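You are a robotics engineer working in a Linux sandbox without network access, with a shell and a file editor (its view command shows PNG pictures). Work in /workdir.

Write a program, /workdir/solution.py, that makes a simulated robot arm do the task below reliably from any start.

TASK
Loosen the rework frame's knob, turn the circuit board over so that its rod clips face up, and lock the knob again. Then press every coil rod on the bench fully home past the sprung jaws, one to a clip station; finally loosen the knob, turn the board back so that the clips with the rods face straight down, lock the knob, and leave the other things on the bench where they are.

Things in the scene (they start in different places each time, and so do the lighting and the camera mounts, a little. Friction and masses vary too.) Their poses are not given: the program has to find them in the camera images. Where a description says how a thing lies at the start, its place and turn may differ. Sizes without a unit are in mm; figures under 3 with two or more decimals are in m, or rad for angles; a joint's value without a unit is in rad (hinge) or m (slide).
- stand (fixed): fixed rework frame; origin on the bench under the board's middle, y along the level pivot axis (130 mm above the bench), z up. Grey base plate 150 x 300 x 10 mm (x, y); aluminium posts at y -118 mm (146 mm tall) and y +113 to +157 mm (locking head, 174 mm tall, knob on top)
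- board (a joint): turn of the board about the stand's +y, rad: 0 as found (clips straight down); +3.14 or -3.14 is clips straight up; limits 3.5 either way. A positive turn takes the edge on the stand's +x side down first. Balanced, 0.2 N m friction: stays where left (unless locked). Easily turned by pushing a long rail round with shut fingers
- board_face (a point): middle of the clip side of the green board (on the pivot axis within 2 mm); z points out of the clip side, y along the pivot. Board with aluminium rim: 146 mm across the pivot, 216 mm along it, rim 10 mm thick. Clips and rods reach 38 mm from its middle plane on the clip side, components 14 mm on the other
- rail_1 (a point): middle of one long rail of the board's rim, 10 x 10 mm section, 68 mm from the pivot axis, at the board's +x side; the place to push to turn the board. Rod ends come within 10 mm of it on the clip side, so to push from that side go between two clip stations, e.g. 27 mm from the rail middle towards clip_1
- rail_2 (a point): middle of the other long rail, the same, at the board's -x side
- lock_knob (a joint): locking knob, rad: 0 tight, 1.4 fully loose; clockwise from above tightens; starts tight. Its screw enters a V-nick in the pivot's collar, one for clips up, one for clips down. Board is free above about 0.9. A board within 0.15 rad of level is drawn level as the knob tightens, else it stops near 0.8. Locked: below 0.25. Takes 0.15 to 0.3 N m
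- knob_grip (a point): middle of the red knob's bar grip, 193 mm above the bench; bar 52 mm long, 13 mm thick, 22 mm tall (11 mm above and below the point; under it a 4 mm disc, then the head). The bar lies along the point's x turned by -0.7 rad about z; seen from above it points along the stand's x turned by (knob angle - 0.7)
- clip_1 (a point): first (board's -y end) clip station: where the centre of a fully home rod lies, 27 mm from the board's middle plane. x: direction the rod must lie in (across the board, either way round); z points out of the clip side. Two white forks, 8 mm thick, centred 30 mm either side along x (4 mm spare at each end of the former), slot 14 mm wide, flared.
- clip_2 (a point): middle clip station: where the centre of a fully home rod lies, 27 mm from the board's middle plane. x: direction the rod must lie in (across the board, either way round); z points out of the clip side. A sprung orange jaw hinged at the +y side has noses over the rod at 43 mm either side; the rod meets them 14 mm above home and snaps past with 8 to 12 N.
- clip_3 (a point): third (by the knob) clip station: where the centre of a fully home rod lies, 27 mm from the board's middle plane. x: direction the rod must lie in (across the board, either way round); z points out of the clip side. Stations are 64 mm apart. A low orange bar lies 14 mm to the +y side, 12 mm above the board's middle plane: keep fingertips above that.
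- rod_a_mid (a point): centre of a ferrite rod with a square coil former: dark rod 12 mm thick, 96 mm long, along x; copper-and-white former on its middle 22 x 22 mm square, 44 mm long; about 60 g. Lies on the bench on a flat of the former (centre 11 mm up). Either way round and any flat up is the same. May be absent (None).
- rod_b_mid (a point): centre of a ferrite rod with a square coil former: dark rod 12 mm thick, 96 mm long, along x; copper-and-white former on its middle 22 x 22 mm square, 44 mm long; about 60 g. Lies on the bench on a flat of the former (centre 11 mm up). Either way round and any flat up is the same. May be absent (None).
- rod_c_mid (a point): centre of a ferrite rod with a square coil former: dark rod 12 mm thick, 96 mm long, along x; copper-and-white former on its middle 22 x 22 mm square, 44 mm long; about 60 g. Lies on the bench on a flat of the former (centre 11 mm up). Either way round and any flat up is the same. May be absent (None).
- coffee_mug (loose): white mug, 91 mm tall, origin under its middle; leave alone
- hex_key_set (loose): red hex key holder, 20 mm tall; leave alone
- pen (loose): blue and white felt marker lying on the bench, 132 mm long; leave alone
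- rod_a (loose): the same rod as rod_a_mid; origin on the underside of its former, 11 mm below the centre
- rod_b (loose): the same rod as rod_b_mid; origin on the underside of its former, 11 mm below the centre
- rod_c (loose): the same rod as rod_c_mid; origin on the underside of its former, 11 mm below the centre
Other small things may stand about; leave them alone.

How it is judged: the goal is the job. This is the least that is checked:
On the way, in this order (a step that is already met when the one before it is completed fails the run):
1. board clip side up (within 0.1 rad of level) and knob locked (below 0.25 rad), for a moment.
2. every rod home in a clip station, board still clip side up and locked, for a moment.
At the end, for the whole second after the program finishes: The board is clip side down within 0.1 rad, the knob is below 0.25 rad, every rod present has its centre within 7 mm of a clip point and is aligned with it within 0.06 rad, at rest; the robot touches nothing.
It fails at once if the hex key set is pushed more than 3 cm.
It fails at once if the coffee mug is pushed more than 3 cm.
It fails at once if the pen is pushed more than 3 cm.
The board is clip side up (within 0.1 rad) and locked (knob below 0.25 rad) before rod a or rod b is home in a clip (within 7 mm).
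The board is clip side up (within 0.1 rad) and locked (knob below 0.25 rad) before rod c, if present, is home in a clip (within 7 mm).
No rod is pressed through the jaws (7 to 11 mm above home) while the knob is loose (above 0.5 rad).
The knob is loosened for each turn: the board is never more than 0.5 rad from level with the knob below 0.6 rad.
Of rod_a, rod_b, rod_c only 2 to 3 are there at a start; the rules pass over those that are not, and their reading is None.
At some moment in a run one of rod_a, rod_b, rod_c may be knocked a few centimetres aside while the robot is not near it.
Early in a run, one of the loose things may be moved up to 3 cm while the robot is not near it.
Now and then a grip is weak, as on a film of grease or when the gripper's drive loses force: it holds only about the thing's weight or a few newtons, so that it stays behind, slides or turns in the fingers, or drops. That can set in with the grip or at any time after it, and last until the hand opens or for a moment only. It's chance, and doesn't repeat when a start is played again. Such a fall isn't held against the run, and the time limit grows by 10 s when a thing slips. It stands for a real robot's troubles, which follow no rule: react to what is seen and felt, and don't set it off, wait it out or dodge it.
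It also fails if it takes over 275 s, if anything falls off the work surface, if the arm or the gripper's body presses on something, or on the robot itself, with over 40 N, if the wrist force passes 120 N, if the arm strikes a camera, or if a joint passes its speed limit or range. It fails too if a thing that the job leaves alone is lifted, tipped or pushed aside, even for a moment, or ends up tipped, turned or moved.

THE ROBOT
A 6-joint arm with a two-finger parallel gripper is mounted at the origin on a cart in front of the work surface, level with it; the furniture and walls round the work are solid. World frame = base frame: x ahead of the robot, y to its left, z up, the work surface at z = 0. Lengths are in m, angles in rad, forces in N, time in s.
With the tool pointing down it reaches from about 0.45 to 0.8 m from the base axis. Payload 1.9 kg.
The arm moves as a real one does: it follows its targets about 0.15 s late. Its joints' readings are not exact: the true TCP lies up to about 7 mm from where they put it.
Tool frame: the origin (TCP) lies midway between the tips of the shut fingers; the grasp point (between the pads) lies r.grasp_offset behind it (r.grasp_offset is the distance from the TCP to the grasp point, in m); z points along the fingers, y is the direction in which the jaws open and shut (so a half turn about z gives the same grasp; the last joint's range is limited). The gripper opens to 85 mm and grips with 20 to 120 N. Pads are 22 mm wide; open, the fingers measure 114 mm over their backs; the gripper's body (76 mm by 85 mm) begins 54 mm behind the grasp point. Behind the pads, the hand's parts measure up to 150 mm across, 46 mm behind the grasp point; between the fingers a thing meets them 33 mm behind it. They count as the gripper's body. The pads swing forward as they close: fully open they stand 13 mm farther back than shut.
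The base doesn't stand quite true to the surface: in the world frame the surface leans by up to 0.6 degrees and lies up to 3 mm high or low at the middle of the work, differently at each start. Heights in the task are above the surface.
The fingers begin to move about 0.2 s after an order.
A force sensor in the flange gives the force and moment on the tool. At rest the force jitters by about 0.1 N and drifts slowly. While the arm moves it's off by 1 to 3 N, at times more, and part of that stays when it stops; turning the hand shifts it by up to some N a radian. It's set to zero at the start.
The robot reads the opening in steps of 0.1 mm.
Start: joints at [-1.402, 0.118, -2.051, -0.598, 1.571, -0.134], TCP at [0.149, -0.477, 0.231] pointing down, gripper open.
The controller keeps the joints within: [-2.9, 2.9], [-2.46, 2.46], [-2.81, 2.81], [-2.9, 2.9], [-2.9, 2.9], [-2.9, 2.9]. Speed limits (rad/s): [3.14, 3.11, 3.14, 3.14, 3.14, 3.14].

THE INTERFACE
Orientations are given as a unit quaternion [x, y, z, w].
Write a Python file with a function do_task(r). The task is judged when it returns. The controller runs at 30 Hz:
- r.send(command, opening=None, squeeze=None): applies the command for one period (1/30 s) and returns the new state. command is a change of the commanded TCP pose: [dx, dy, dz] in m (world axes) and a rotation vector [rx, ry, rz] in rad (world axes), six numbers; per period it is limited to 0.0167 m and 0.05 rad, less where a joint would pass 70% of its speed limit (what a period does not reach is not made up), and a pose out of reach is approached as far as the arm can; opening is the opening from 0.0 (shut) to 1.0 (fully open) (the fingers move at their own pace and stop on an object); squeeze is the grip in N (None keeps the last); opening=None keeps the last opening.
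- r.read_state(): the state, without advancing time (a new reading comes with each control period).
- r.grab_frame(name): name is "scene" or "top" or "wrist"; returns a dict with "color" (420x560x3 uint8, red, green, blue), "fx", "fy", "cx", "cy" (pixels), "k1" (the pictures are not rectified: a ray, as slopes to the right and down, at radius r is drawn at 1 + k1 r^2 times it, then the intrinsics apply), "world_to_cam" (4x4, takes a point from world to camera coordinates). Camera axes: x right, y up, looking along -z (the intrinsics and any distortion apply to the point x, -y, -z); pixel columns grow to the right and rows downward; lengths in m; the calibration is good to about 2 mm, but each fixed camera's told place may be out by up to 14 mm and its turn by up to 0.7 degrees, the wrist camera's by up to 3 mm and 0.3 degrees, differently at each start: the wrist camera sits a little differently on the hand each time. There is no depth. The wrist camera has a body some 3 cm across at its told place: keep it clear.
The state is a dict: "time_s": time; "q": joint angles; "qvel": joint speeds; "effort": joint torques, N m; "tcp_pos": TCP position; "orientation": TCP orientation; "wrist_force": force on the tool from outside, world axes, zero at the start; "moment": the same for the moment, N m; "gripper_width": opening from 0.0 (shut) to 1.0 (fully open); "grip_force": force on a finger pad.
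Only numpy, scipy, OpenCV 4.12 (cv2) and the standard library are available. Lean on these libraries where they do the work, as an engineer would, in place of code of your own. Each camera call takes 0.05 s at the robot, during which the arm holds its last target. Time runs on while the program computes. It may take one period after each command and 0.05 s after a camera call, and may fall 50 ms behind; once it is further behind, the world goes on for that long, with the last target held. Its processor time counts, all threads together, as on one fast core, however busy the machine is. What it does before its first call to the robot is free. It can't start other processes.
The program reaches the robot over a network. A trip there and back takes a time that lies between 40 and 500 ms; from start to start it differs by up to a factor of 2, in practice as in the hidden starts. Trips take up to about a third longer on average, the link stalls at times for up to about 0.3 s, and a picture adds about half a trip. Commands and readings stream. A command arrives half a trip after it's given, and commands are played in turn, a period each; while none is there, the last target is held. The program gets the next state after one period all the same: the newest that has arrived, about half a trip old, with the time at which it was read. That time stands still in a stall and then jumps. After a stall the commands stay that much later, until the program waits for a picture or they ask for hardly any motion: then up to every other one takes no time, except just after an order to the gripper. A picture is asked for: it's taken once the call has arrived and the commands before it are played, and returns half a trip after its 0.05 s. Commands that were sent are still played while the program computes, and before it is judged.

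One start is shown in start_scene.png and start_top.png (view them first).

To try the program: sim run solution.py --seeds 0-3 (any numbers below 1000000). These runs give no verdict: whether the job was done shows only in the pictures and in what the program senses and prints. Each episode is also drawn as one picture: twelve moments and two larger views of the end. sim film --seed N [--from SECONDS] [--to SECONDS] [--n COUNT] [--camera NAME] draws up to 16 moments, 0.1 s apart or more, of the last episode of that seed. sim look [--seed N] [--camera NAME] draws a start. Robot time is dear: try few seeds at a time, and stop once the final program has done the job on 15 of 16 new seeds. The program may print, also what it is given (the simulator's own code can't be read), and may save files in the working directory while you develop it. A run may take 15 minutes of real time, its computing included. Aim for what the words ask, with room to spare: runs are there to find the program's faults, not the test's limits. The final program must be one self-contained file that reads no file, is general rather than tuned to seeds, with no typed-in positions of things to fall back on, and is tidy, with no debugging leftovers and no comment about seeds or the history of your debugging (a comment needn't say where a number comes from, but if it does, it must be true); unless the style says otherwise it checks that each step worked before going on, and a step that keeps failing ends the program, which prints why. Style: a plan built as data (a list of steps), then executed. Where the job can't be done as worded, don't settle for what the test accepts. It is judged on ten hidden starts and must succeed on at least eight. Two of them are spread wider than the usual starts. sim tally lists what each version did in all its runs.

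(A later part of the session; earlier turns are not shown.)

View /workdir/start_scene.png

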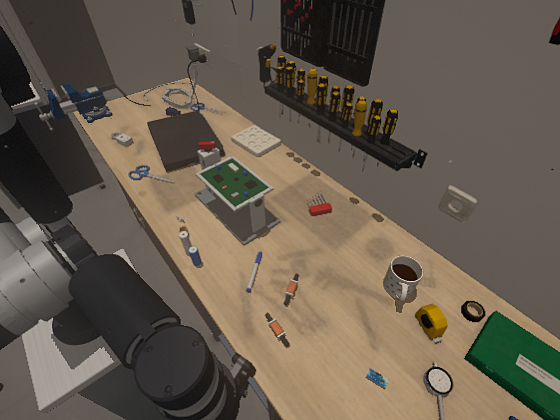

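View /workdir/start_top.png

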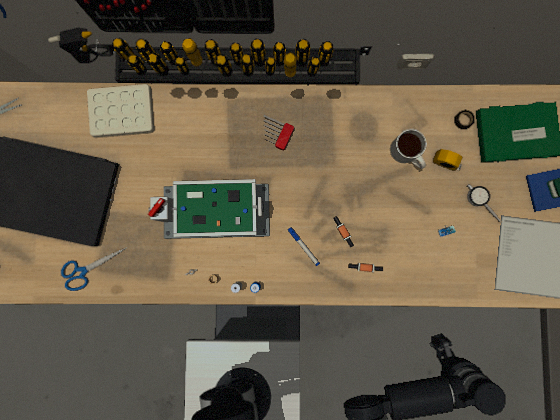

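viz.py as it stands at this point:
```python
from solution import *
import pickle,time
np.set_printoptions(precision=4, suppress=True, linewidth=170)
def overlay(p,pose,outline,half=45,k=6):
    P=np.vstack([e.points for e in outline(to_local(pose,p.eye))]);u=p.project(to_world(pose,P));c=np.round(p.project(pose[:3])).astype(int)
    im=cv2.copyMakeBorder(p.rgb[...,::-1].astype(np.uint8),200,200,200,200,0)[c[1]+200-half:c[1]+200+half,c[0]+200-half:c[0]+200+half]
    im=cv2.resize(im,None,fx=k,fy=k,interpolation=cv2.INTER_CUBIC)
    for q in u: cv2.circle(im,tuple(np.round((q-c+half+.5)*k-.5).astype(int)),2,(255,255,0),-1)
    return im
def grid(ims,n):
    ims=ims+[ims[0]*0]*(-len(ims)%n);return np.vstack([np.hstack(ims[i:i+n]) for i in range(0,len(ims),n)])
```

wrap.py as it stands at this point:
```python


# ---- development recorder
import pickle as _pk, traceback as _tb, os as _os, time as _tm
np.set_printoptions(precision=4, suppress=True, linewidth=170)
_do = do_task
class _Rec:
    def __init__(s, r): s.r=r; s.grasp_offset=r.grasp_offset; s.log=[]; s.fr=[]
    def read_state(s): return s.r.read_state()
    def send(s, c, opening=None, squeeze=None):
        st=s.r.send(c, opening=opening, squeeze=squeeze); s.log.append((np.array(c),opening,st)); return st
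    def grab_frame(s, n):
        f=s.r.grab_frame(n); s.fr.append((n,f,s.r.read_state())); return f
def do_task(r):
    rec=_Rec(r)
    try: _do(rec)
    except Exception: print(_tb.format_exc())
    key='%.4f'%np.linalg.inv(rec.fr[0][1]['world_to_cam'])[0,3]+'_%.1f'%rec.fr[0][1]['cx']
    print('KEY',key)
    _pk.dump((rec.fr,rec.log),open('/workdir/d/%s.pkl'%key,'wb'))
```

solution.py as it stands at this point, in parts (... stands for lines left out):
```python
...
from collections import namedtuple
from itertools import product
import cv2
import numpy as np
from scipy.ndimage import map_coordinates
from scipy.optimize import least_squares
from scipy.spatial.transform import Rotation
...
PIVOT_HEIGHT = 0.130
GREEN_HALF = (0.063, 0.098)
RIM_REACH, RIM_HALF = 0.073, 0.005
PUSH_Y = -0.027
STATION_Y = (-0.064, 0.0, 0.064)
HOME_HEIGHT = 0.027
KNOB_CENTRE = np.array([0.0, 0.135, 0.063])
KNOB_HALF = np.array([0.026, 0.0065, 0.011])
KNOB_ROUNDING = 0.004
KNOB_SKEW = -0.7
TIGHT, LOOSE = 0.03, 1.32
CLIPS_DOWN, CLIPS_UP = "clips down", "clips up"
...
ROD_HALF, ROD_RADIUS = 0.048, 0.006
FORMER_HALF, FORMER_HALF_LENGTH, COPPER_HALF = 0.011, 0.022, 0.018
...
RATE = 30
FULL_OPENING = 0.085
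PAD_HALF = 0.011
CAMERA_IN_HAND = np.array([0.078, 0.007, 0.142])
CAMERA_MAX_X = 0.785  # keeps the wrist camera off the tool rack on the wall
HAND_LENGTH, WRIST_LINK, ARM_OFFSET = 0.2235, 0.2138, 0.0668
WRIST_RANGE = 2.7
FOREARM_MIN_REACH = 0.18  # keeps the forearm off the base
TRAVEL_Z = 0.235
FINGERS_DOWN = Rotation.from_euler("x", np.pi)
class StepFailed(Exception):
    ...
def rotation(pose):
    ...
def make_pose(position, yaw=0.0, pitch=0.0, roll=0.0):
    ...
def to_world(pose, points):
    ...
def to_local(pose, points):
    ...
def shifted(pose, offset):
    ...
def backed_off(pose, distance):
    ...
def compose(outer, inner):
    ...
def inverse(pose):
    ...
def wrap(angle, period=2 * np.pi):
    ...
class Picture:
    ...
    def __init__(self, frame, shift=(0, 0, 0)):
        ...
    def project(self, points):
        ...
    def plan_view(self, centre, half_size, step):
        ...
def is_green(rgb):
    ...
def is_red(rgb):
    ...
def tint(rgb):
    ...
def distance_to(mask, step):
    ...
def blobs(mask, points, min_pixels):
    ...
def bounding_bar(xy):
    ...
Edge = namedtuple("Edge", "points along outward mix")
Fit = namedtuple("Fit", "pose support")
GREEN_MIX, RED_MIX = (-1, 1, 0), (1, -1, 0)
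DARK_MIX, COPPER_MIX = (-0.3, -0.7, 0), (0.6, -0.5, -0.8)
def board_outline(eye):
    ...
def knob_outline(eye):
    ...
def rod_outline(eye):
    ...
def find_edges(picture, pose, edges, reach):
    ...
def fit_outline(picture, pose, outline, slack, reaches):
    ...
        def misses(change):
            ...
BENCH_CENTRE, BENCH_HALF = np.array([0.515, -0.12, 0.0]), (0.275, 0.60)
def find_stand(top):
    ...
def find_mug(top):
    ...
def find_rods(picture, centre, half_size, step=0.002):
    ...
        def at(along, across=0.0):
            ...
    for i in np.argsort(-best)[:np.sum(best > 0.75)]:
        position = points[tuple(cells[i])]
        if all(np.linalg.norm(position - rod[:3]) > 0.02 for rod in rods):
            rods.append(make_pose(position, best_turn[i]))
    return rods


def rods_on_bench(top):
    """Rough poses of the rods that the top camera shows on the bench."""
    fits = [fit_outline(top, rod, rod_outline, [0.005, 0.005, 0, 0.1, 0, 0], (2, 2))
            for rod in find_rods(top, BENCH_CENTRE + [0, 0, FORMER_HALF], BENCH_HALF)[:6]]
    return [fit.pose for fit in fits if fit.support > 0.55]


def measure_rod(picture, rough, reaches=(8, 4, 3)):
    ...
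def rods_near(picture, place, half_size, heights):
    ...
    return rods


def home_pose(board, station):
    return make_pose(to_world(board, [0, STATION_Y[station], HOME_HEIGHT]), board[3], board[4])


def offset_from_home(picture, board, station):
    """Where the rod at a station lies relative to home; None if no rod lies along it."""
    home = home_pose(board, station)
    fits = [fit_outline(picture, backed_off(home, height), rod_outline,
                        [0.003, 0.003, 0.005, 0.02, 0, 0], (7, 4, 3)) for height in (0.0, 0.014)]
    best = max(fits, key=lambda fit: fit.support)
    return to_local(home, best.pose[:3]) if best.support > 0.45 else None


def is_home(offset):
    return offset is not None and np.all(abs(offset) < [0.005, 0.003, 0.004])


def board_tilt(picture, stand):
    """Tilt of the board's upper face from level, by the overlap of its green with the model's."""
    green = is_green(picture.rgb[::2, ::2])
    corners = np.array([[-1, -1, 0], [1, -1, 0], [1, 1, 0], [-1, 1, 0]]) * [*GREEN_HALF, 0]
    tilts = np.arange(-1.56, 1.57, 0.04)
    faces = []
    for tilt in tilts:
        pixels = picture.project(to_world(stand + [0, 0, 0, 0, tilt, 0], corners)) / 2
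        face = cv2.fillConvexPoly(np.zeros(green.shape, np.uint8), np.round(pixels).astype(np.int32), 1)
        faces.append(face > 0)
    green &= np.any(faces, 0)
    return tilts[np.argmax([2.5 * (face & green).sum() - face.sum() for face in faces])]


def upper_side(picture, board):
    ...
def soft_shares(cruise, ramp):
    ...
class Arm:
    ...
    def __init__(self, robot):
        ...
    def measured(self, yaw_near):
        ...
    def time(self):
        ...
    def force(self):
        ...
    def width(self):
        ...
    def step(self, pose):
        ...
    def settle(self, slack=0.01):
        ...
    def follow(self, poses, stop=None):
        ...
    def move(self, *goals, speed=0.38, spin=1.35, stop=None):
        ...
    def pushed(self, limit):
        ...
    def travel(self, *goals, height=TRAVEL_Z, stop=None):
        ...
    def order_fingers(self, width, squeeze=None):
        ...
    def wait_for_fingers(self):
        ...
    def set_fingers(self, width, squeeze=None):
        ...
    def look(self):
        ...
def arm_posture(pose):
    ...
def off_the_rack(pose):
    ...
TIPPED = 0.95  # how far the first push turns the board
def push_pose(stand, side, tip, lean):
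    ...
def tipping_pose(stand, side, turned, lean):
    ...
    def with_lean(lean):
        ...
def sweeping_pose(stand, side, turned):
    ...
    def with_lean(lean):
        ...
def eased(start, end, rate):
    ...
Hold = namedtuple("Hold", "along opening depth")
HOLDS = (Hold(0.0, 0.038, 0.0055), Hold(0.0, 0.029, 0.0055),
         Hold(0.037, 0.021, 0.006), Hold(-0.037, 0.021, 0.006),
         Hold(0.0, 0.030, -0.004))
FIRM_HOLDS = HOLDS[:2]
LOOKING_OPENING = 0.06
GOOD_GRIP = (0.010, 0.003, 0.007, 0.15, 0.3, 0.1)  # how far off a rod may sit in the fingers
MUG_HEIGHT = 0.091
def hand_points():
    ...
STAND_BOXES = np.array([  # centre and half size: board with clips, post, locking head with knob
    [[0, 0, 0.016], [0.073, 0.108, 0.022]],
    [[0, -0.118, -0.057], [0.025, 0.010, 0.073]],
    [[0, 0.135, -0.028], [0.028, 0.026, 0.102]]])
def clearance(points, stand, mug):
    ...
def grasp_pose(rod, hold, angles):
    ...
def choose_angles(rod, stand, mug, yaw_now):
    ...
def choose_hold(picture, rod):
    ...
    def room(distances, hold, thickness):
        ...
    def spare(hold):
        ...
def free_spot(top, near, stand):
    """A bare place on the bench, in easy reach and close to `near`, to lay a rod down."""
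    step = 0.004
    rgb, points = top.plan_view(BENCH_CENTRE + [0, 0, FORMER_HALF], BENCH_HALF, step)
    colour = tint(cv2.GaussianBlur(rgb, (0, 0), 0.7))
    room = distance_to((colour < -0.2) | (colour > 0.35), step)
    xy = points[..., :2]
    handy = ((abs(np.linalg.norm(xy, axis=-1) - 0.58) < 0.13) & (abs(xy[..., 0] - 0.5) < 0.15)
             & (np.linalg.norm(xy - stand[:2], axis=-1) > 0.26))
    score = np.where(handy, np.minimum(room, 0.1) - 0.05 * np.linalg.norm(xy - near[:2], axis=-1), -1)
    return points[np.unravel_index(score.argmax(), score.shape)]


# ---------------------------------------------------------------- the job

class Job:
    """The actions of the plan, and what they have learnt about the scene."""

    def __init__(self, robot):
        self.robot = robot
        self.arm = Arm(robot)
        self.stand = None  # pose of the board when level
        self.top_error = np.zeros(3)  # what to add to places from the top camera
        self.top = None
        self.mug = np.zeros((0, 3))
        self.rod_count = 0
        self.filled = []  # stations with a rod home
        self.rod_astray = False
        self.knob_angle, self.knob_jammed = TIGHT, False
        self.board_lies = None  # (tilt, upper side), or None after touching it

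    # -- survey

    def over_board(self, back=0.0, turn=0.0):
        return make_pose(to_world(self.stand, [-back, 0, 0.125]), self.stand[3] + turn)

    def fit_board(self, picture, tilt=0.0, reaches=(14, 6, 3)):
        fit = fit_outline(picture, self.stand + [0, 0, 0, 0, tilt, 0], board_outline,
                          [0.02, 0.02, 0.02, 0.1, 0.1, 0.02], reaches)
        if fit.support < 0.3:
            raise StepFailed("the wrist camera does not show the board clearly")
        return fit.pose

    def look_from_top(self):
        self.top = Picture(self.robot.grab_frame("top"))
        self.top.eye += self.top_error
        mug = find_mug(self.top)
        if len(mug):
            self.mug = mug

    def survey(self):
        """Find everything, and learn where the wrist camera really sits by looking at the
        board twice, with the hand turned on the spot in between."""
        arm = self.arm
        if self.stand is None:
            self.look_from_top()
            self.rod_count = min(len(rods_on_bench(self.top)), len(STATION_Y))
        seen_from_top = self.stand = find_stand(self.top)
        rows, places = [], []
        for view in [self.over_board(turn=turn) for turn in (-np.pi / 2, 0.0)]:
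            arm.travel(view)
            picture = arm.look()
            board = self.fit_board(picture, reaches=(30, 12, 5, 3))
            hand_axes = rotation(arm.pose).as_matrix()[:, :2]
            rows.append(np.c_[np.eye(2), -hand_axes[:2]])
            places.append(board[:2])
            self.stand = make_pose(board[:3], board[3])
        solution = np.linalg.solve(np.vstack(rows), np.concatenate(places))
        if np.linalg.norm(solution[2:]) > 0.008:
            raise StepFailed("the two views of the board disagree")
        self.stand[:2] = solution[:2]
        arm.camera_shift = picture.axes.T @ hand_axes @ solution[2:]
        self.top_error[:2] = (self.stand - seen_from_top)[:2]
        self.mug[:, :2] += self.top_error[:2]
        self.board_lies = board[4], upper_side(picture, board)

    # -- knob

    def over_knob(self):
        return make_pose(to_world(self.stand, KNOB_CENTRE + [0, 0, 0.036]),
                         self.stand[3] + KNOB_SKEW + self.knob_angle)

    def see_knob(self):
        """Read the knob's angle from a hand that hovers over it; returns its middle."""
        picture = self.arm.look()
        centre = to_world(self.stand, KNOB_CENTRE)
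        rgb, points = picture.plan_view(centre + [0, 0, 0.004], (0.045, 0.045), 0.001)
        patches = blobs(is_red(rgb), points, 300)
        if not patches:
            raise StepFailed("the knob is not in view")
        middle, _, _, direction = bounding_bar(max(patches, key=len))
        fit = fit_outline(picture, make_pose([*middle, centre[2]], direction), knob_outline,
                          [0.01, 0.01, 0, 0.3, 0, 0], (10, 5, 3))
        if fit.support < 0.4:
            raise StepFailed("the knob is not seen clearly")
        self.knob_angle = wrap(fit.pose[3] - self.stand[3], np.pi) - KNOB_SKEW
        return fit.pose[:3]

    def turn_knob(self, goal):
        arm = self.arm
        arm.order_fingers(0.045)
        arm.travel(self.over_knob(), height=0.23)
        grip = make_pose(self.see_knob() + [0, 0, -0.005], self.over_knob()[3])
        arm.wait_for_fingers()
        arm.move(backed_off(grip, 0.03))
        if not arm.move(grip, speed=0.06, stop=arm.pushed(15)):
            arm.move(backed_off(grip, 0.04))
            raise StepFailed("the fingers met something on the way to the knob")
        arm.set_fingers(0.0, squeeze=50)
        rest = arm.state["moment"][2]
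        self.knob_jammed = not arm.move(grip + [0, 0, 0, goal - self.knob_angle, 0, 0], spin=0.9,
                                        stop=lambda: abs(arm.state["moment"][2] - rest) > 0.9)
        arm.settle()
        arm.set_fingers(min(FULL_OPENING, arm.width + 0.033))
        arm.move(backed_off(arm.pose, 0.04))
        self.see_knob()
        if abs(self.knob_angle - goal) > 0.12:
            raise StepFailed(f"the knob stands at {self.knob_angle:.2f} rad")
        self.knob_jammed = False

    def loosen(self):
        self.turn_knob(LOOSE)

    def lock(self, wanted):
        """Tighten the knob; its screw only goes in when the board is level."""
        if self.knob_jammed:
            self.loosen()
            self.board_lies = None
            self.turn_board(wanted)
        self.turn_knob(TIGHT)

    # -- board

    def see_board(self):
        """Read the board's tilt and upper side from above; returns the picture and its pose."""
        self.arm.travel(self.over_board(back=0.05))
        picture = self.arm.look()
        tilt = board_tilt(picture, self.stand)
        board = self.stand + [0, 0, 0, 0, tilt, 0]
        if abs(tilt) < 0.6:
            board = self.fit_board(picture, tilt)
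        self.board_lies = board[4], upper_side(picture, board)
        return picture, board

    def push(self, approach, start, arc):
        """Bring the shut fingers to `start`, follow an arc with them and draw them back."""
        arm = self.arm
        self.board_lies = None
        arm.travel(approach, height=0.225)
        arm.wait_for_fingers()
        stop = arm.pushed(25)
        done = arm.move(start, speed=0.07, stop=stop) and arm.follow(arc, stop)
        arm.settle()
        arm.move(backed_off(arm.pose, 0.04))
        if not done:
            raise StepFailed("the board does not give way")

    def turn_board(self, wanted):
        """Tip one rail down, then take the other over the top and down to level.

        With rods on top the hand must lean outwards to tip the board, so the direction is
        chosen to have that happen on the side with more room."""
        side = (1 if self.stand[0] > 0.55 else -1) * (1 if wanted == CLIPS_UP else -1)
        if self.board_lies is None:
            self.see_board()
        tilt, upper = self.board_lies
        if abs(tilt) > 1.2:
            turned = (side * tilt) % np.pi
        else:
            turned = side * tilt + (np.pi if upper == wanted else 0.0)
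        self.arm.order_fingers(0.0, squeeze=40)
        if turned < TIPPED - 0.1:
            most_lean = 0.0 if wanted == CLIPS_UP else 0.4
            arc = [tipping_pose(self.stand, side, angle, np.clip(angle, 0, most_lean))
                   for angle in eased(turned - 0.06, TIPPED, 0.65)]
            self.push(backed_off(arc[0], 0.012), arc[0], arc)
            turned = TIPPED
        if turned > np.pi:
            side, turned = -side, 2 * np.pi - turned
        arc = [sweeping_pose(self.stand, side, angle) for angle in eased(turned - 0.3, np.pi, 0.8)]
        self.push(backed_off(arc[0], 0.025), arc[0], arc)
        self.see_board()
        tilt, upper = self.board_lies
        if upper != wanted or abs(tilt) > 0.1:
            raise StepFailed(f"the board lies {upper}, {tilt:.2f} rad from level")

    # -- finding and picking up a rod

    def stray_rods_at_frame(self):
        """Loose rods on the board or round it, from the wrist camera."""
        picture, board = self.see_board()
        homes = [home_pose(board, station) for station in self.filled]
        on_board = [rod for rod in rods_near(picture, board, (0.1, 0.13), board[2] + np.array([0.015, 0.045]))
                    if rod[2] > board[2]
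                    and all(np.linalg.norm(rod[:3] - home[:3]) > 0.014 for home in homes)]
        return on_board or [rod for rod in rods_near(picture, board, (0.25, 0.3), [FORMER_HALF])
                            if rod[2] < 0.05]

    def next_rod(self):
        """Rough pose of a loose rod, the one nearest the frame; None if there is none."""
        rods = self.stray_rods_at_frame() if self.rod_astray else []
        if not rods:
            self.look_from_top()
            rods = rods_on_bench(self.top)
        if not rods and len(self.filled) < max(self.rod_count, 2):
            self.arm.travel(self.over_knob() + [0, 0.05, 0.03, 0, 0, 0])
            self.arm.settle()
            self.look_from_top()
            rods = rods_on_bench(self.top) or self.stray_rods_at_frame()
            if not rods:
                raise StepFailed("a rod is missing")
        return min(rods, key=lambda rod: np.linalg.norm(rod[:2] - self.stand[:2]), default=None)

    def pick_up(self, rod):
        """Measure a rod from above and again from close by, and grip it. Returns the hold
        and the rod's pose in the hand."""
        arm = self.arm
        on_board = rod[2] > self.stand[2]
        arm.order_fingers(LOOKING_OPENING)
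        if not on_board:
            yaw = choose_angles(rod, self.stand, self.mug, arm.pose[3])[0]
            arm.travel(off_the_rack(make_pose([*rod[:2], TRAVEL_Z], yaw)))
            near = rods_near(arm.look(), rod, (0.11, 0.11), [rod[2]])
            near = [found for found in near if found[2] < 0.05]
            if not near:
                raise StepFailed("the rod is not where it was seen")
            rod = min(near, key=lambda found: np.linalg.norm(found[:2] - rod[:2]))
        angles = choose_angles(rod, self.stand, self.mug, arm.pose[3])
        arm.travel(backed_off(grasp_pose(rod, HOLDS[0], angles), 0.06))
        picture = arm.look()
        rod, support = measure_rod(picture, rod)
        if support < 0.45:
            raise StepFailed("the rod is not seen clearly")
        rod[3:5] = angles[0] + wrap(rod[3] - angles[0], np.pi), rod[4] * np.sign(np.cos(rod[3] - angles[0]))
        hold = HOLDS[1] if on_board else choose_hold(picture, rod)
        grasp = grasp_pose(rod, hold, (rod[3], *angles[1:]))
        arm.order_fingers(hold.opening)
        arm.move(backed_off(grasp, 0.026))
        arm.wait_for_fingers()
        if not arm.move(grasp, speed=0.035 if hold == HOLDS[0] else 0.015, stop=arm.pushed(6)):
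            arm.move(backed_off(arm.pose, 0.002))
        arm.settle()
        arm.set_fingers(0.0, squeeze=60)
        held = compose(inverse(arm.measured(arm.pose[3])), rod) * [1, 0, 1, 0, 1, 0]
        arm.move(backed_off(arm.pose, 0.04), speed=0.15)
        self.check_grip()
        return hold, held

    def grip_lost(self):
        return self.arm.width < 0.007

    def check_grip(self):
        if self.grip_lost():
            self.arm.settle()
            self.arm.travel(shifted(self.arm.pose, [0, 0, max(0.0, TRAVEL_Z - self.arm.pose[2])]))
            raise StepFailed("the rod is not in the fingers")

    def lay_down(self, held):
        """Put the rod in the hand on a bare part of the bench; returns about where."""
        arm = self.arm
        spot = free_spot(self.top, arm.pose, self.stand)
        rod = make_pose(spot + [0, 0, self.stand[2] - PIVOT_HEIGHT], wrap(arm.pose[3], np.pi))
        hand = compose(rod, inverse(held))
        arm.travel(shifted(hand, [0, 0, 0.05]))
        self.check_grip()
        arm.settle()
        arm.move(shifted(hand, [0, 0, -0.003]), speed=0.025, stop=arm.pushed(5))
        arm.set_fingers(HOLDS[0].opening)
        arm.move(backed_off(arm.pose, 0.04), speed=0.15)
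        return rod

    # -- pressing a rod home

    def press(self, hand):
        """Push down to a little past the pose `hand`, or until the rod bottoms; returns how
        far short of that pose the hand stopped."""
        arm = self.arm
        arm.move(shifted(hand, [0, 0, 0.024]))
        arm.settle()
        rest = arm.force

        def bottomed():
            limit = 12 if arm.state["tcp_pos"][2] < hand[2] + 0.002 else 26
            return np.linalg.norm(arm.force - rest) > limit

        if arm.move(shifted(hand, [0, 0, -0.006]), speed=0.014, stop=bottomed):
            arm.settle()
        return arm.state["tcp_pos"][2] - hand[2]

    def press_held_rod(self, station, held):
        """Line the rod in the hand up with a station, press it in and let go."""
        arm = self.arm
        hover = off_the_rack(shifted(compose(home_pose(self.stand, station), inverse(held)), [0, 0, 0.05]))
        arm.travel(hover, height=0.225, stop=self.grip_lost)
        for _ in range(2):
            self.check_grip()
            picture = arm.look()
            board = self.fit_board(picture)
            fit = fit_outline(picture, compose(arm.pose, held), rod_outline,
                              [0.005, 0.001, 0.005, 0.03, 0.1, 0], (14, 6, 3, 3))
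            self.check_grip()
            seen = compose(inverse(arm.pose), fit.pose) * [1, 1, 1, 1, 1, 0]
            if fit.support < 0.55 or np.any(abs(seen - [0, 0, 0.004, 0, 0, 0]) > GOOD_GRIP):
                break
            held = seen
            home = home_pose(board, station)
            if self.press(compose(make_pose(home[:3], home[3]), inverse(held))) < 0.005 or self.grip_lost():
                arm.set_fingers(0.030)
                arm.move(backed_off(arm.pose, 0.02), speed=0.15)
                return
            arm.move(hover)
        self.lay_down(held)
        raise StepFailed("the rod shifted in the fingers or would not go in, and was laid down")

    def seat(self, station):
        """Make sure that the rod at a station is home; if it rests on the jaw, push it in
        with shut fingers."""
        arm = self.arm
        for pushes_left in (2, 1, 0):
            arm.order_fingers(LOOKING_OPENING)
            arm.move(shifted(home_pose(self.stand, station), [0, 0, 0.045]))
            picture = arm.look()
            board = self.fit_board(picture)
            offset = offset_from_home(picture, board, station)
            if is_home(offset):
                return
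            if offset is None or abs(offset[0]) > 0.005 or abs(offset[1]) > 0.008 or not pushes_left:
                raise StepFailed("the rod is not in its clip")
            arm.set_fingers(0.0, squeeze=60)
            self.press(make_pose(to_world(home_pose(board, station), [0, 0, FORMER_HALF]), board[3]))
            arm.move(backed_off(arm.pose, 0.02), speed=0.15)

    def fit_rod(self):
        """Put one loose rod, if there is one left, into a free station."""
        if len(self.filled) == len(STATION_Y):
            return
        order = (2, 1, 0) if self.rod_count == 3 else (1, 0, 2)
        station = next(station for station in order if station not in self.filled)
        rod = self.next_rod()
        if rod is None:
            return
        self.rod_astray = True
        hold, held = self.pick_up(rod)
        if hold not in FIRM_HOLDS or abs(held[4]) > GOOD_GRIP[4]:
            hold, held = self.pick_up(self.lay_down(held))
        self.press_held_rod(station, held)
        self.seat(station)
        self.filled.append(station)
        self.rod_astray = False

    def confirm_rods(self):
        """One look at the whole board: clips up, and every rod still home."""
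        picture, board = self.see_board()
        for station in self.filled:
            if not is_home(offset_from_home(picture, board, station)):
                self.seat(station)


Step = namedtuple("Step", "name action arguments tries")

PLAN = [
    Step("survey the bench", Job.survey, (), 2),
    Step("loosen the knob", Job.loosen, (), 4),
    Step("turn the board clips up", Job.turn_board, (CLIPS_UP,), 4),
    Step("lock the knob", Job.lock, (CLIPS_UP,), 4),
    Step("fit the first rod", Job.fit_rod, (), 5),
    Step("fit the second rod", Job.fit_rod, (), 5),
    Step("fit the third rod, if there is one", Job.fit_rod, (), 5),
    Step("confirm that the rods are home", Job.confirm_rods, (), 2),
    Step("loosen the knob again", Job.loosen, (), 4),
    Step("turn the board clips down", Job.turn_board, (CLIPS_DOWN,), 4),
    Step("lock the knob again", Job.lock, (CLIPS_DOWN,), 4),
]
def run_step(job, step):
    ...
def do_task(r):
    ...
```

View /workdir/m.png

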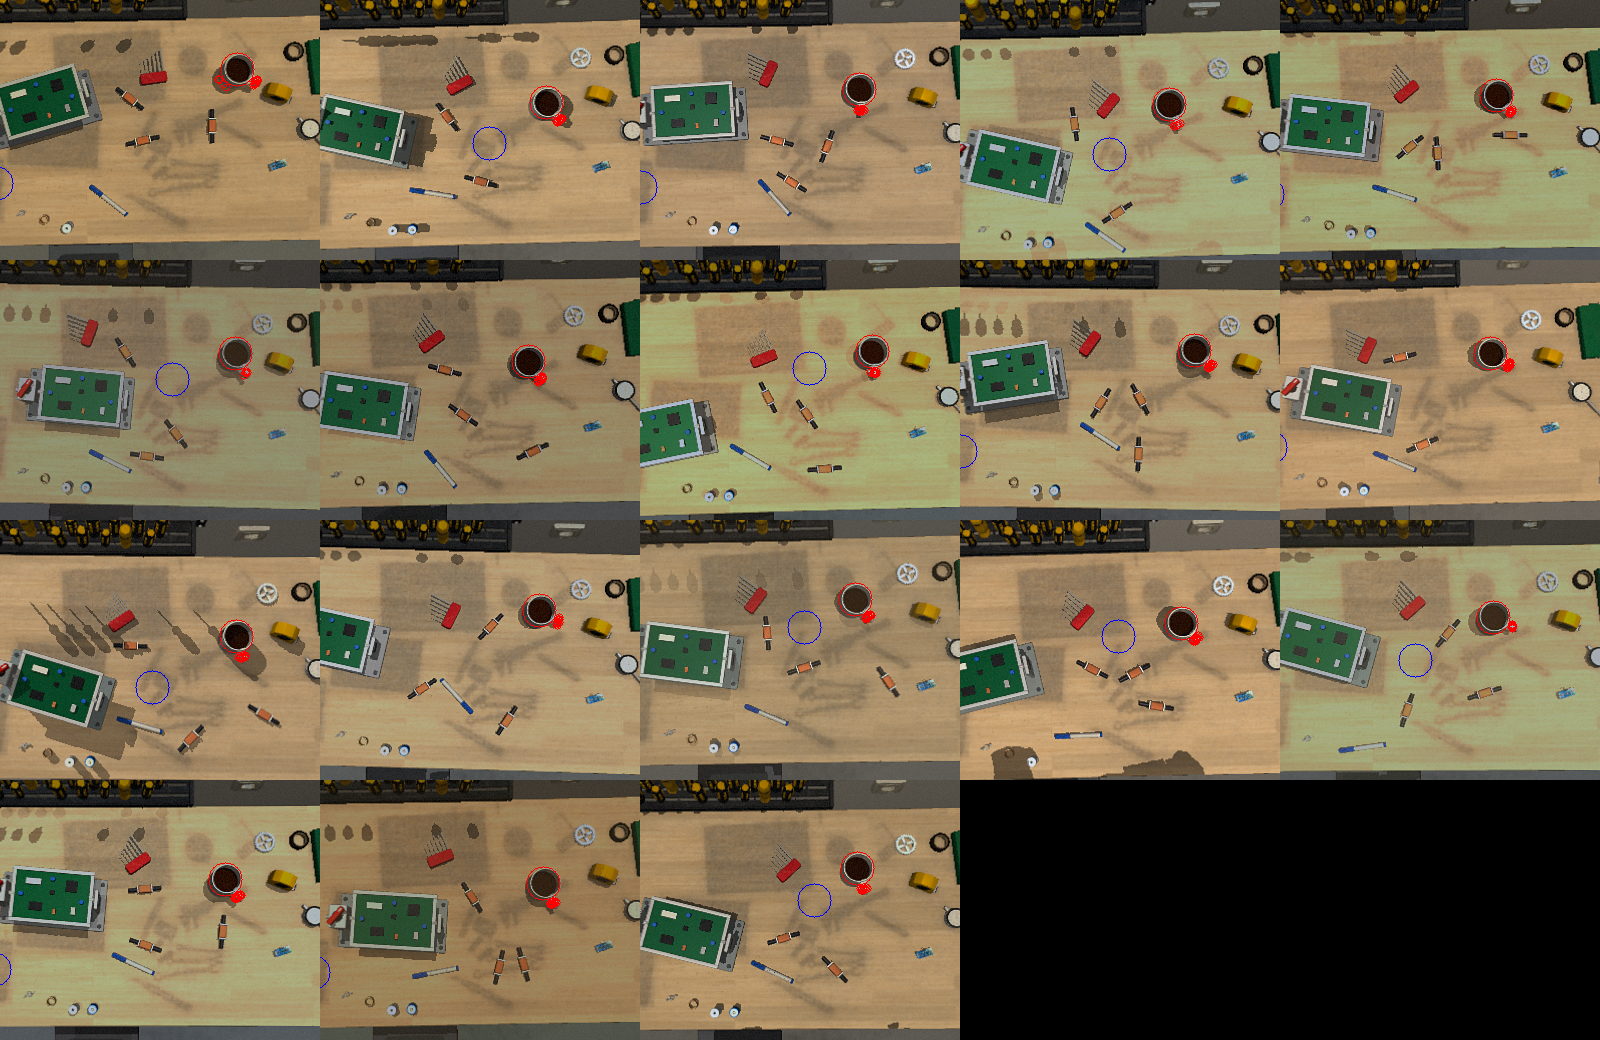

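```bash
cd /workdir; cat > t7.py <<'E'
from viz import *
fr,log=pickle.load(open('d/0.4357_282.5.pkl','rb'))
st=np.array([0.6204, 0.0582, 0.1338, 0.0371, 0,0])
P=lambda i:Picture(fr[i][1],(-.0005,.0005,0));ims=[]
for i,k in((14,2),(20,1),(20,2),(26,0),(26,1),(26,2),(27,0),(27,1),(27,2)):
    p=P(i);b=fit_outline(p,st,board_outline,[0.02, 0.02, 0.02, 0.1, 0.1, 0.02],(14,6,3)).pose
    h=home_pose(b,k);o=offset_from_home(p,b,k);print(i,k,o)
    ims.append(overlay(p,backed_off(h,-.001)+[.002,0,0,0,0,0],rod_outline,80,4)[:,130:510])
cv2.imwrite('m.png',grid([(255*(i/255)**.6).astype(np.uint8) for i in ims],5))
E
python3 t7.py
```

View /workdir/m.png

```text
14 2 [ 0.0018  0.0007 -0.0011]
20 1 [ 0.0034 -0.0004 -0.0011]
20 2 [ 0.0064 -0.0035  0.0102]
26 0 [ 0.0028 -0.0002 -0.0009]
26 1 None
26 2 [ 0.0032 -0.0003  0.0037]
27 0 [0.003  0.0023 0.0062]
27 1 [ 0.0037 -0.0001  0.0038]
27 2 [0.002  0.     0.0008]
```

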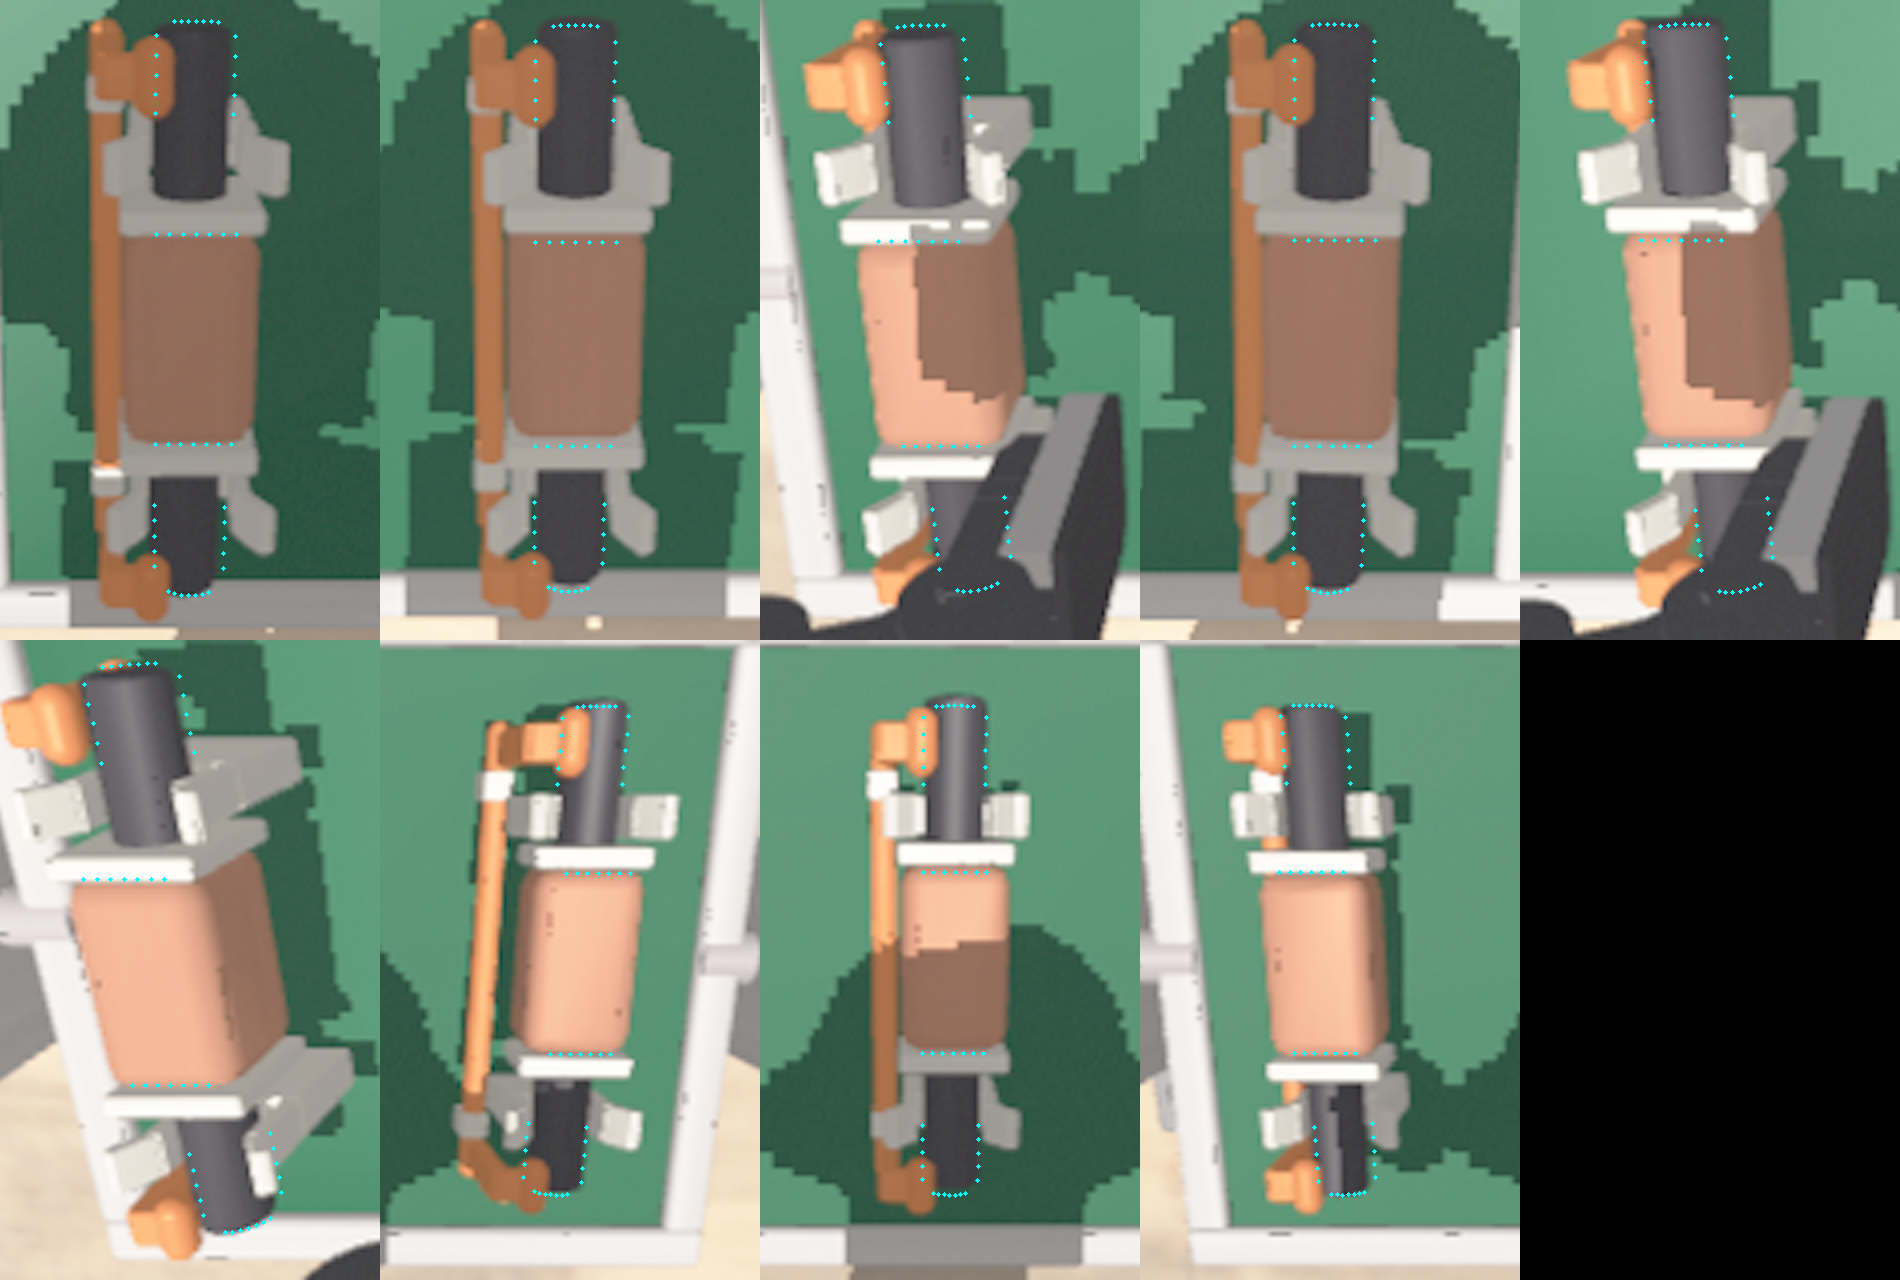

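```bash
cd /workdir; cat > ed.py <<'E'
s=open('/workdir/solution.py').read()
def rep(a,b,new):
    global s
    i=s.index(a);j=s.index(b,i) if b else len(s)
    s=s[:i]+new+s[j:]
def sub(a,b):
    global s
    assert s.count(a)==1,(s.count(a),a)
    s=s.replace(a,b)
def save(): open('/workdir/solution.py','w').write(s)
E
python3 - <<'E'
from ed import *
rep("    def seat(self","Step = namedtuple",'''    def see_station(self, station):
        """From straight above: a station's home pose, and its rod's offset from there."""
        self.arm.order_fingers(LOOKING_OPENING)
        self.arm.move(shifted(home_pose(self.stand, station), [0, 0, 0.045]))
        picture = self.arm.look()
        home = home_pose(self.fit_board(picture), station)
        return home, offset_from_home(picture, home)

    def seat(self, station):
        """Whether a rod is home at a station; one that rests on the jaw is first pushed in
        with shut fingers."""
        arm = self.arm
        home, offset = self.see_station(station)
        if np.all(abs(offset) < [0.005, 0.003, 0.004]):
            return True
        if np.any(abs(offset[:2]) > [0.006, 0.009]):
            return False
        arm.set_fingers(0.0, squeeze=60)
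        short = self.press(make_pose(to_world(home, [0, offset[1] / 2, FORMER_HALF]), home[3]))
        arm.move(backed_off(arm.pose, 0.02), speed=0.15)
        return short < 0.004 and np.all(abs(self.see_station(station)[1]) < [0.006, 0.004, 0.007])

    def fit_rod(self):
        """Put one loose rod, if there is one left, into a free station."""
        order = (2, 1, 0) if self.rod_count == 3 else (1, 0, 2)
        free = [station for station in order if station not in self.filled]
        rod = self.next_rod() if free else None
        if rod is None:
            return
        self.rod_astray = True
        station = next((station for station in free if lies_along(rod, self.stand, station)), None)
        if station is None or not self.seat(station):
            station = free[0]
            hold, held = self.pick_up(rod)
            if hold not in FIRM_HOLDS or abs(held[4]) > GOOD_GRIP[4]:
                held = self.pick_up(self.lay_down(held))[1]
            self.press_held_rod(station, held)
            if not self.seat(station):
                raise StepFailed("the rod is not home in its clip")
        self.filled.append(station)
        self.rod_astray = False


''')
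sub('''    Step("confirm that the rods are home", Job.confirm_rods, (), 2),\n''','')
rep("def offset_from_home","def board_tilt",'''def offset_from_home(picture, home):
    """Where the rod at a station lies relative to home; far off if none lies along it."""
    fits = [fit_outline(picture, backed_off(home, height), rod_outline,
                        [0.003, 0.003, 0.005, 0.02, 0, 0], (7, 4, 3)) for height in (0.0, 0.014)]
    best = max(fits, key=lambda fit: fit.support)
    return to_local(home, best.pose[:3]) if best.support > 0.45 else np.ones(3)


def lies_along(rod, board, station):
    offset = to_local(home_pose(board, station), rod[:3])
    return np.all(abs(offset) < [0.012, 0.012, 0.03]) and abs(wrap(rod[3] - board[3], np.pi)) < 0.15


''')
sub('''        homes = [home_pose(board, station) for station in self.filled]
''','')
sub("and all(np.linalg.norm(rod[:3] - home[:3]) > 0.014 for home in homes)]","and not any(lies_along(rod, board, station) for station in self.filled)]")
sub("& (np.linalg.norm(xy - stand[:2], axis=-1) > 0.26))","& (to_local(stand, points.reshape(-1, 3))[:, 1].reshape(room.shape) < -0.25))")
save()
E
cat > wrap.py <<'E'


# ---- development recorder
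import pickle as _pk, traceback as _tb, os as _os, time as _tm
np.set_printoptions(precision=4, suppress=True, linewidth=170)
_do = do_task
_T=[0]
class _Rec:
    def __init__(s, r): s.r=r; s.grasp_offset=r.grasp_offset; s.log=[]; s.fr=[]; s.wf=0
    def read_state(s): return s.r.read_state()
    def send(s, c, opening=None, squeeze=None):
        st=s.r.send(c, opening=opening, squeeze=squeeze); s.log.append((np.array(c),opening,st)); _T[0]=st['time_s']; return st
    def grab_frame(s, n):
        t=_tm.time(); f=s.r.grab_frame(n); s.wf+=_tm.time()-t; s.fr.append((n,f,s.r.read_state())); return f
def _tr(owner,name,fmt=lambda r,a:r):
    g=getattr(owner,name) if owner else globals()[name]
    def w(*a,**k):
        r=g(*a,**k); print('      %.1f %s'%(_T[0],name),fmt(r,a)); return r
    if owner: setattr(owner,name,w)
    else: globals()[name]=w
_tr(Job,'see_knob',lambda r,a:round(a[0].knob_angle,3))
_tr(Job,'see_board',lambda r,a:(round(float(a[0].board_lies[0]),3),a[0].board_lies[1],a[0].stand[:4],a[0].arm.camera_shift))
_tr(Job,'pick_up',lambda r,a:(tuple(r[0]),r[1],a[1],round(a[0].arm.width,4)))
_tr(Job,'press',lambda r,a:(round(r,4),(to_local(a[0].stand,a[1][:3])),a[1][4]))
_tr(Job,'lay_down'); _tr(None,'offset_from_home'); _tr(None,'rods_on_bench',lambda r,a:[x[:2] for x in r])
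def do_task(r):
    rec=_Rec(r); t=_tm.time()
    try: _do(rec)
    except Exception: print(_tb.format_exc())
    key='%.4f'%np.linalg.inv(rec.fr[0][1]['world_to_cam'])[0,3]+'_%.1f'%rec.fr[0][1]['cx']
    F=np.array([np.linalg.norm(s['wrist_force']) for _,_,s in rec.log]);T=np.array([s['time_s'] for _,_,s in rec.log])
    print('force peaks',[(int(a),int(F[(T>=a)&(T<a+2)].max())) for a in range(0,int(T[-1]),2) if F[(T>=a)&(T<a+2)].max(initial=0)>24])
    print('KEY',key,'wall %.0f frames %d in %.0f'%(_tm.time()-t,len(rec.fr),rec.wf))
    _pk.dump((rec.fr,rec.log),open('/workdir/d/%s.pkl'%key,'wb'))
E
cat solution.py wrap.py > dev.py; time sim run dev.py --seeds 3-5
```

```text
seed 3: ran (114.27 s, 0.94 s of it while the program computed)
  peaks (forces smoothed over 0.04 s; joint_speed as a share of its limit): {'wrist_N': 34.21, 'joint_speed': 0.67}
  printed:
          0.0 rods_on_bench [array([ 0.5459, -0.1712]), array([ 0.5279, -0.3137]), array([ 0.4271, -0.2115])]
      5.6 s  survey the bench: done
          7.1 see_knob 0.021
          12.2 see_knob 1.315
     12.2 s  loosen the knob: done
          24.2 see_board (-0.046, 'clips up', array([0.6206, 0.0582, 0.1337, 0.0372]), array([-0.0005,  0.0005,  0.0002]))
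     24.2 s  turn the board clips up: done
          25.6 see_knob 1.315
          30.6 see_knob 0.035
     30.6 s  lock the knob: done
          30.6 rods_on_bench [array([ 0.548 , -0.1658]), array([ 0.53  , -0.3083]), array([ 0.4293, -0.206 ])]
          36.9 pick_up ((0.0, 0.038, 0.0055), array([-0.0001, -0.    ,  0.006 , -0.    ,  0.0006, -0.    ]), array([ 0.548 , -0.1658,  0.011 ,  1.3072,  0.    ,  0.    ]), 0.0205)
          43.5 press (np.float64(-0.0028), array([-0.0001,  0.0645,  0.0233]), np.float64(-0.014218576787499382))
          45.1 offset_from_home [ 0.002   0.0005 -0.0012]
     45.1 s  fit the first rod: done
          45.1 rods_on_bench [array([ 0.5301, -0.3083]), array([ 0.4058, -0.147 ])]
          52.5 pick_up ((0.0, 0.03, -0.004), array([-0.0002, -0.    , -0.0036, -0.    , -0.    , -0.    ]), array([ 0.4058, -0.147 ,  0.011 ,  0.8138,  0.    ,  0.    ]), 0.0197)
          58.0 lay_down [ 0.52   -0.196   0.0147  0.8062  0.      0.    ]
          63.9 pick_up ((0.0, 0.038, 0.0055), array([0.0003, 0.    , 0.0058, 0.    , 0.0001, 0.    ]), array([ 0.52  , -0.196 ,  0.0147,  0.8062,  0.    ,  0.    ]), 0.0205)
          69.5 press (np.float64(0.0008), array([-0.0002,  0.0006,  0.0228]), np.float64(-0.006415874881866124))
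          71.6 offset_from_home [ 0.0039  0.0005 -0.001 ]
     71.6 s  fit the second rod: done
          71.6 rods_on_bench [array([ 0.53  , -0.3083])]
          78.1 pick_up ((0.0, 0.038, 0.0055), array([-0.0002, -0.    ,  0.0058,  0.    ,  0.0007, -0.    ]), array([ 0.53  , -0.3083,  0.011 ,  2.7665,  0.    ,  0.    ]), 0.0205)
          84.2 press (np.float64(-0.0022), array([ 0.0001, -0.0634,  0.0211]), np.float64(0.0021061408606504184))
          85.8 offset_from_home [ 0.003   0.0007 -0.001 ]
     85.8 s  fit the third rod, if there is one: done
          87.8 see_knob 0.034
          93.3 see_knob 1.319
     93.3 s  loosen the knob again: done
          106.4 see_board (0.03, 'clips down', array([0.6206, 0.0582, 0.1337, 0.0372]), array([-0.0005,  0.0005,  0.0002]))
    106.4 s  turn the board clips down: done
          107.8 see_knob 1.317
          112.8 see_knob 0.034
    112.8 s  lock the knob again: done
    Finished with 3 rods fitted.
    force peaks [(68, 35)]
    KEY 0.4357_282.5 wall 567 frames 30 in 45
seed 4: ran (83.78 s, 0.47 s of it while the program computed)
  peaks (forces smoothed over 0.04 s; joint_speed as a share of its limit): {'wrist_N': 44.28, 'joint_speed': 0.64}
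  printed:
          0.0 rods_on_bench [array([ 0.615 , -0.1093]), array([ 0.364 , -0.2184])]
      5.2 s  survey the bench: done
          6.6 see_knob 0.129
          11.6 see_knob 1.332
     11.6 s  loosen the knob: done
          23.0 see_board (-0.027, 'clips up', array([ 0.5109,  0.0398,  0.1337, -0.261 ]), array([-0.0006,  0.0004,  0.0001]))
     23.0 s  turn the board clips up: done
          24.4 see_knob 1.332
          29.6 see_knob 0.048
     29.6 s  lock the knob: done
          29.6 rods_on_bench [array([ 0.6262, -0.118 ]), array([ 0.3665, -0.2112])]
          35.8 pick_up ((0.0, 0.038, 0.0055), array([-0.    , -0.    ,  0.0061, -0.    ,  0.0003, -0.    ]), array([ 0.6262, -0.118 ,  0.011 ,  0.1047,  0.    ,  0.    ]), 0.0206)
          41.6 press (np.float64(-0.0026), array([0.0001, 0.0004, 0.0229]), np.float64(-0.004720626718352827))
          43.3 offset_from_home [ 0.0036 -0.0009  0.0011]
     43.3 s  fit the first rod: done
          43.3 rods_on_bench [array([ 0.3665, -0.2112])]
          49.7 pick_up ((0.0, 0.038, 0.0055), array([ 0.    ,  0.    ,  0.0059, -0.    , -0.0001,  0.    ]), array([ 0.3665, -0.2112,  0.011 ,  2.1031,  0.    ,  0.    ]), 0.0206)
          55.0 press (np.float64(-0.0019), array([ 0.0005, -0.0637,  0.0227]), np.float64(0.002798372324929632))
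          56.8 offset_from_home [0.0031 0.0003 0.0001]
     56.8 s  fit the second rod: done
          56.8 rods_on_bench []
     56.8 s  fit the third rod, if there is one: done
          58.7 see_knob 0.049
          63.8 see_knob 1.327
     63.8 s  loosen the knob again: done
          75.9 see_board (-0.006, 'clips down', array([ 0.5109,  0.0398,  0.1337, -0.261 ]), array([-0.0006,  0.0004,  0.0001]))
     75.9 s  turn the board clips down: done
          77.3 see_knob 1.328
          82.4 see_knob 0.049
     82.4 s  lock the knob again: done
    Finished with 2 rods fitted.
    force peaks [(6, 31), (8, 32), (26, 41), (28, 41), (40, 25), (80, 44)]
    KEY 0.4548_282.5 wall 400 frames 24 in 41
seed 5: ran (126.83 s, 1.61 s of it while the program computed)
  peaks (forces smoothed over 0.04 s; joint_speed as a share of its limit): {'wrist_N': 34.05, 'joint_speed': 0.66}
  printed:
          0.0 rods_on_bench [array([ 0.5661, -0.4342]), array([ 0.519 , -0.2251]), array([ 0.5392, -0.1478])]
      5.5 s  survey the bench: done
          7.1 see_knob 0.022
          12.4 see_knob 1.319
     12.4 s  loosen the knob: done
          24.3 see_board (-0.014, 'clips up', array([ 0.5946,  0.0664,  0.133 , -0.1425]), array([-0.0015, -0.0014, -0.0004]))
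     24.3 s  turn the board clips up: done
          25.8 see_knob 1.321
          31.1 see_knob 0.038
     31.1 s  lock the knob: done
          31.1 rods_on_bench [array([ 0.568 , -0.4376]), array([ 0.5211, -0.2285]), array([ 0.5412, -0.1512])]
          38.0 pick_up ((0.0, 0.038, 0.0055), array([ 0.    ,  0.    ,  0.0061, -0.    ,  0.0001,  0.    ]), array([ 0.5412, -0.1512,  0.011 ,  2.2467,  0.    ,  0.    ]), 0.0206)
          43.8 press (np.float64(-0.0011), array([-0.0008,  0.0646,  0.0216]), np.float64(0.007563953884123897))
          45.5 offset_from_home [ 0.0024  0.0009 -0.0006]
     45.5 s  fit the first rod: done
          45.5 rods_on_bench [array([ 0.5681, -0.4377]), array([ 0.5211, -0.2286])]
          52.4 pick_up ((0.0, 0.038, 0.0055), array([-0.0005, -0.    ,  0.0058, -0.    , -0.0027,  0.    ]), array([ 0.5211, -0.2286,  0.011 ,  0.0294,  0.    ,  0.    ]), 0.0205)
          58.1 press (np.float64(0.0017), array([-0.003 , -0.0003,  0.0186]), np.float64(0.05451201306534004))
          59.8 offset_from_home [-0.0009 -0.0006 -0.0002]
     59.8 s  fit the second rod: done
          59.8 rods_on_bench [array([ 0.5681, -0.4377])]
          67.2 pick_up ((0.0, 0.038, 0.0055), array([ 0.0003, -0.    , -0.001 ,  0.    , -0.2386, -0.    ]), array([ 0.5681, -0.4377,  0.011 ,  1.5316,  0.    ,  0.    ]), 0.0218)
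          75.6 lay_down [ 0.548  -0.18    0.014  -0.1424  0.      0.    ]
     75.6 s  fit the third rod, if there is one: try 1 failed: the rod shifted in the fingers or would not go in, and was laid down
          78.1 see_board (0.037, 'clips up', array([ 0.5946,  0.0664,  0.133 , -0.1425]), array([-0.0015, -0.0014, -0.0004]))
     83.6 s  fit the third rod, if there is one: try 2 failed: the rod is not in the fingers
          84.6 see_board (0.038, 'clips up', array([ 0.5946,  0.0664,  0.133 , -0.1425]), array([-0.0015, -0.0014, -0.0004]))
          90.9 pick_up ((0.0, 0.038, 0.0055), array([ 0.0001, -0.    ,  0.006 , -0.    , -0.0002, -0.    ]), array([ 0.5483, -0.1811,  0.0142,  3.0343,  0.    ,  0.    ]), 0.0218)
          96.5 press (np.float64(-0.0013), array([ 0.0008, -0.0639,  0.0266]), np.float64(-0.0005407404191017928))
          98.4 offset_from_home [0.0035 0.0006 0.0003]
     98.4 s  fit the third rod, if there is one: done
          100.3 see_knob 0.039
          105.5 see_knob 1.321
    105.5 s  loosen the knob again: done
          118.8 see_board (-0.01, 'clips down', array([ 0.5946,  0.0664,  0.133 , -0.1425]), array([-0.0015, -0.0014, -0.0004]))
    118.8 s  turn the board clips down: done
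          120.2 see_knob 1.322
          125.4 see_knob 0.04
    125.4 s  lock the knob again: done
    Finished with 3 rods fitted.
    force peaks [(8, 36), (10, 36), (102, 36), (104, 34)]
    KEY 0.4236_282.5 wall 662 frames 34 in 62
seed 3 drawn, picture: /workdir/pics/film_6_3.png
seed 4 drawn, picture: /workdir/pics/film_6_4.png
seed 5 drawn, picture: /workdir/pics/film_6_5.png
3 run

real	11m40.858s
user	0m0.085s
sys	0m0.023s
```

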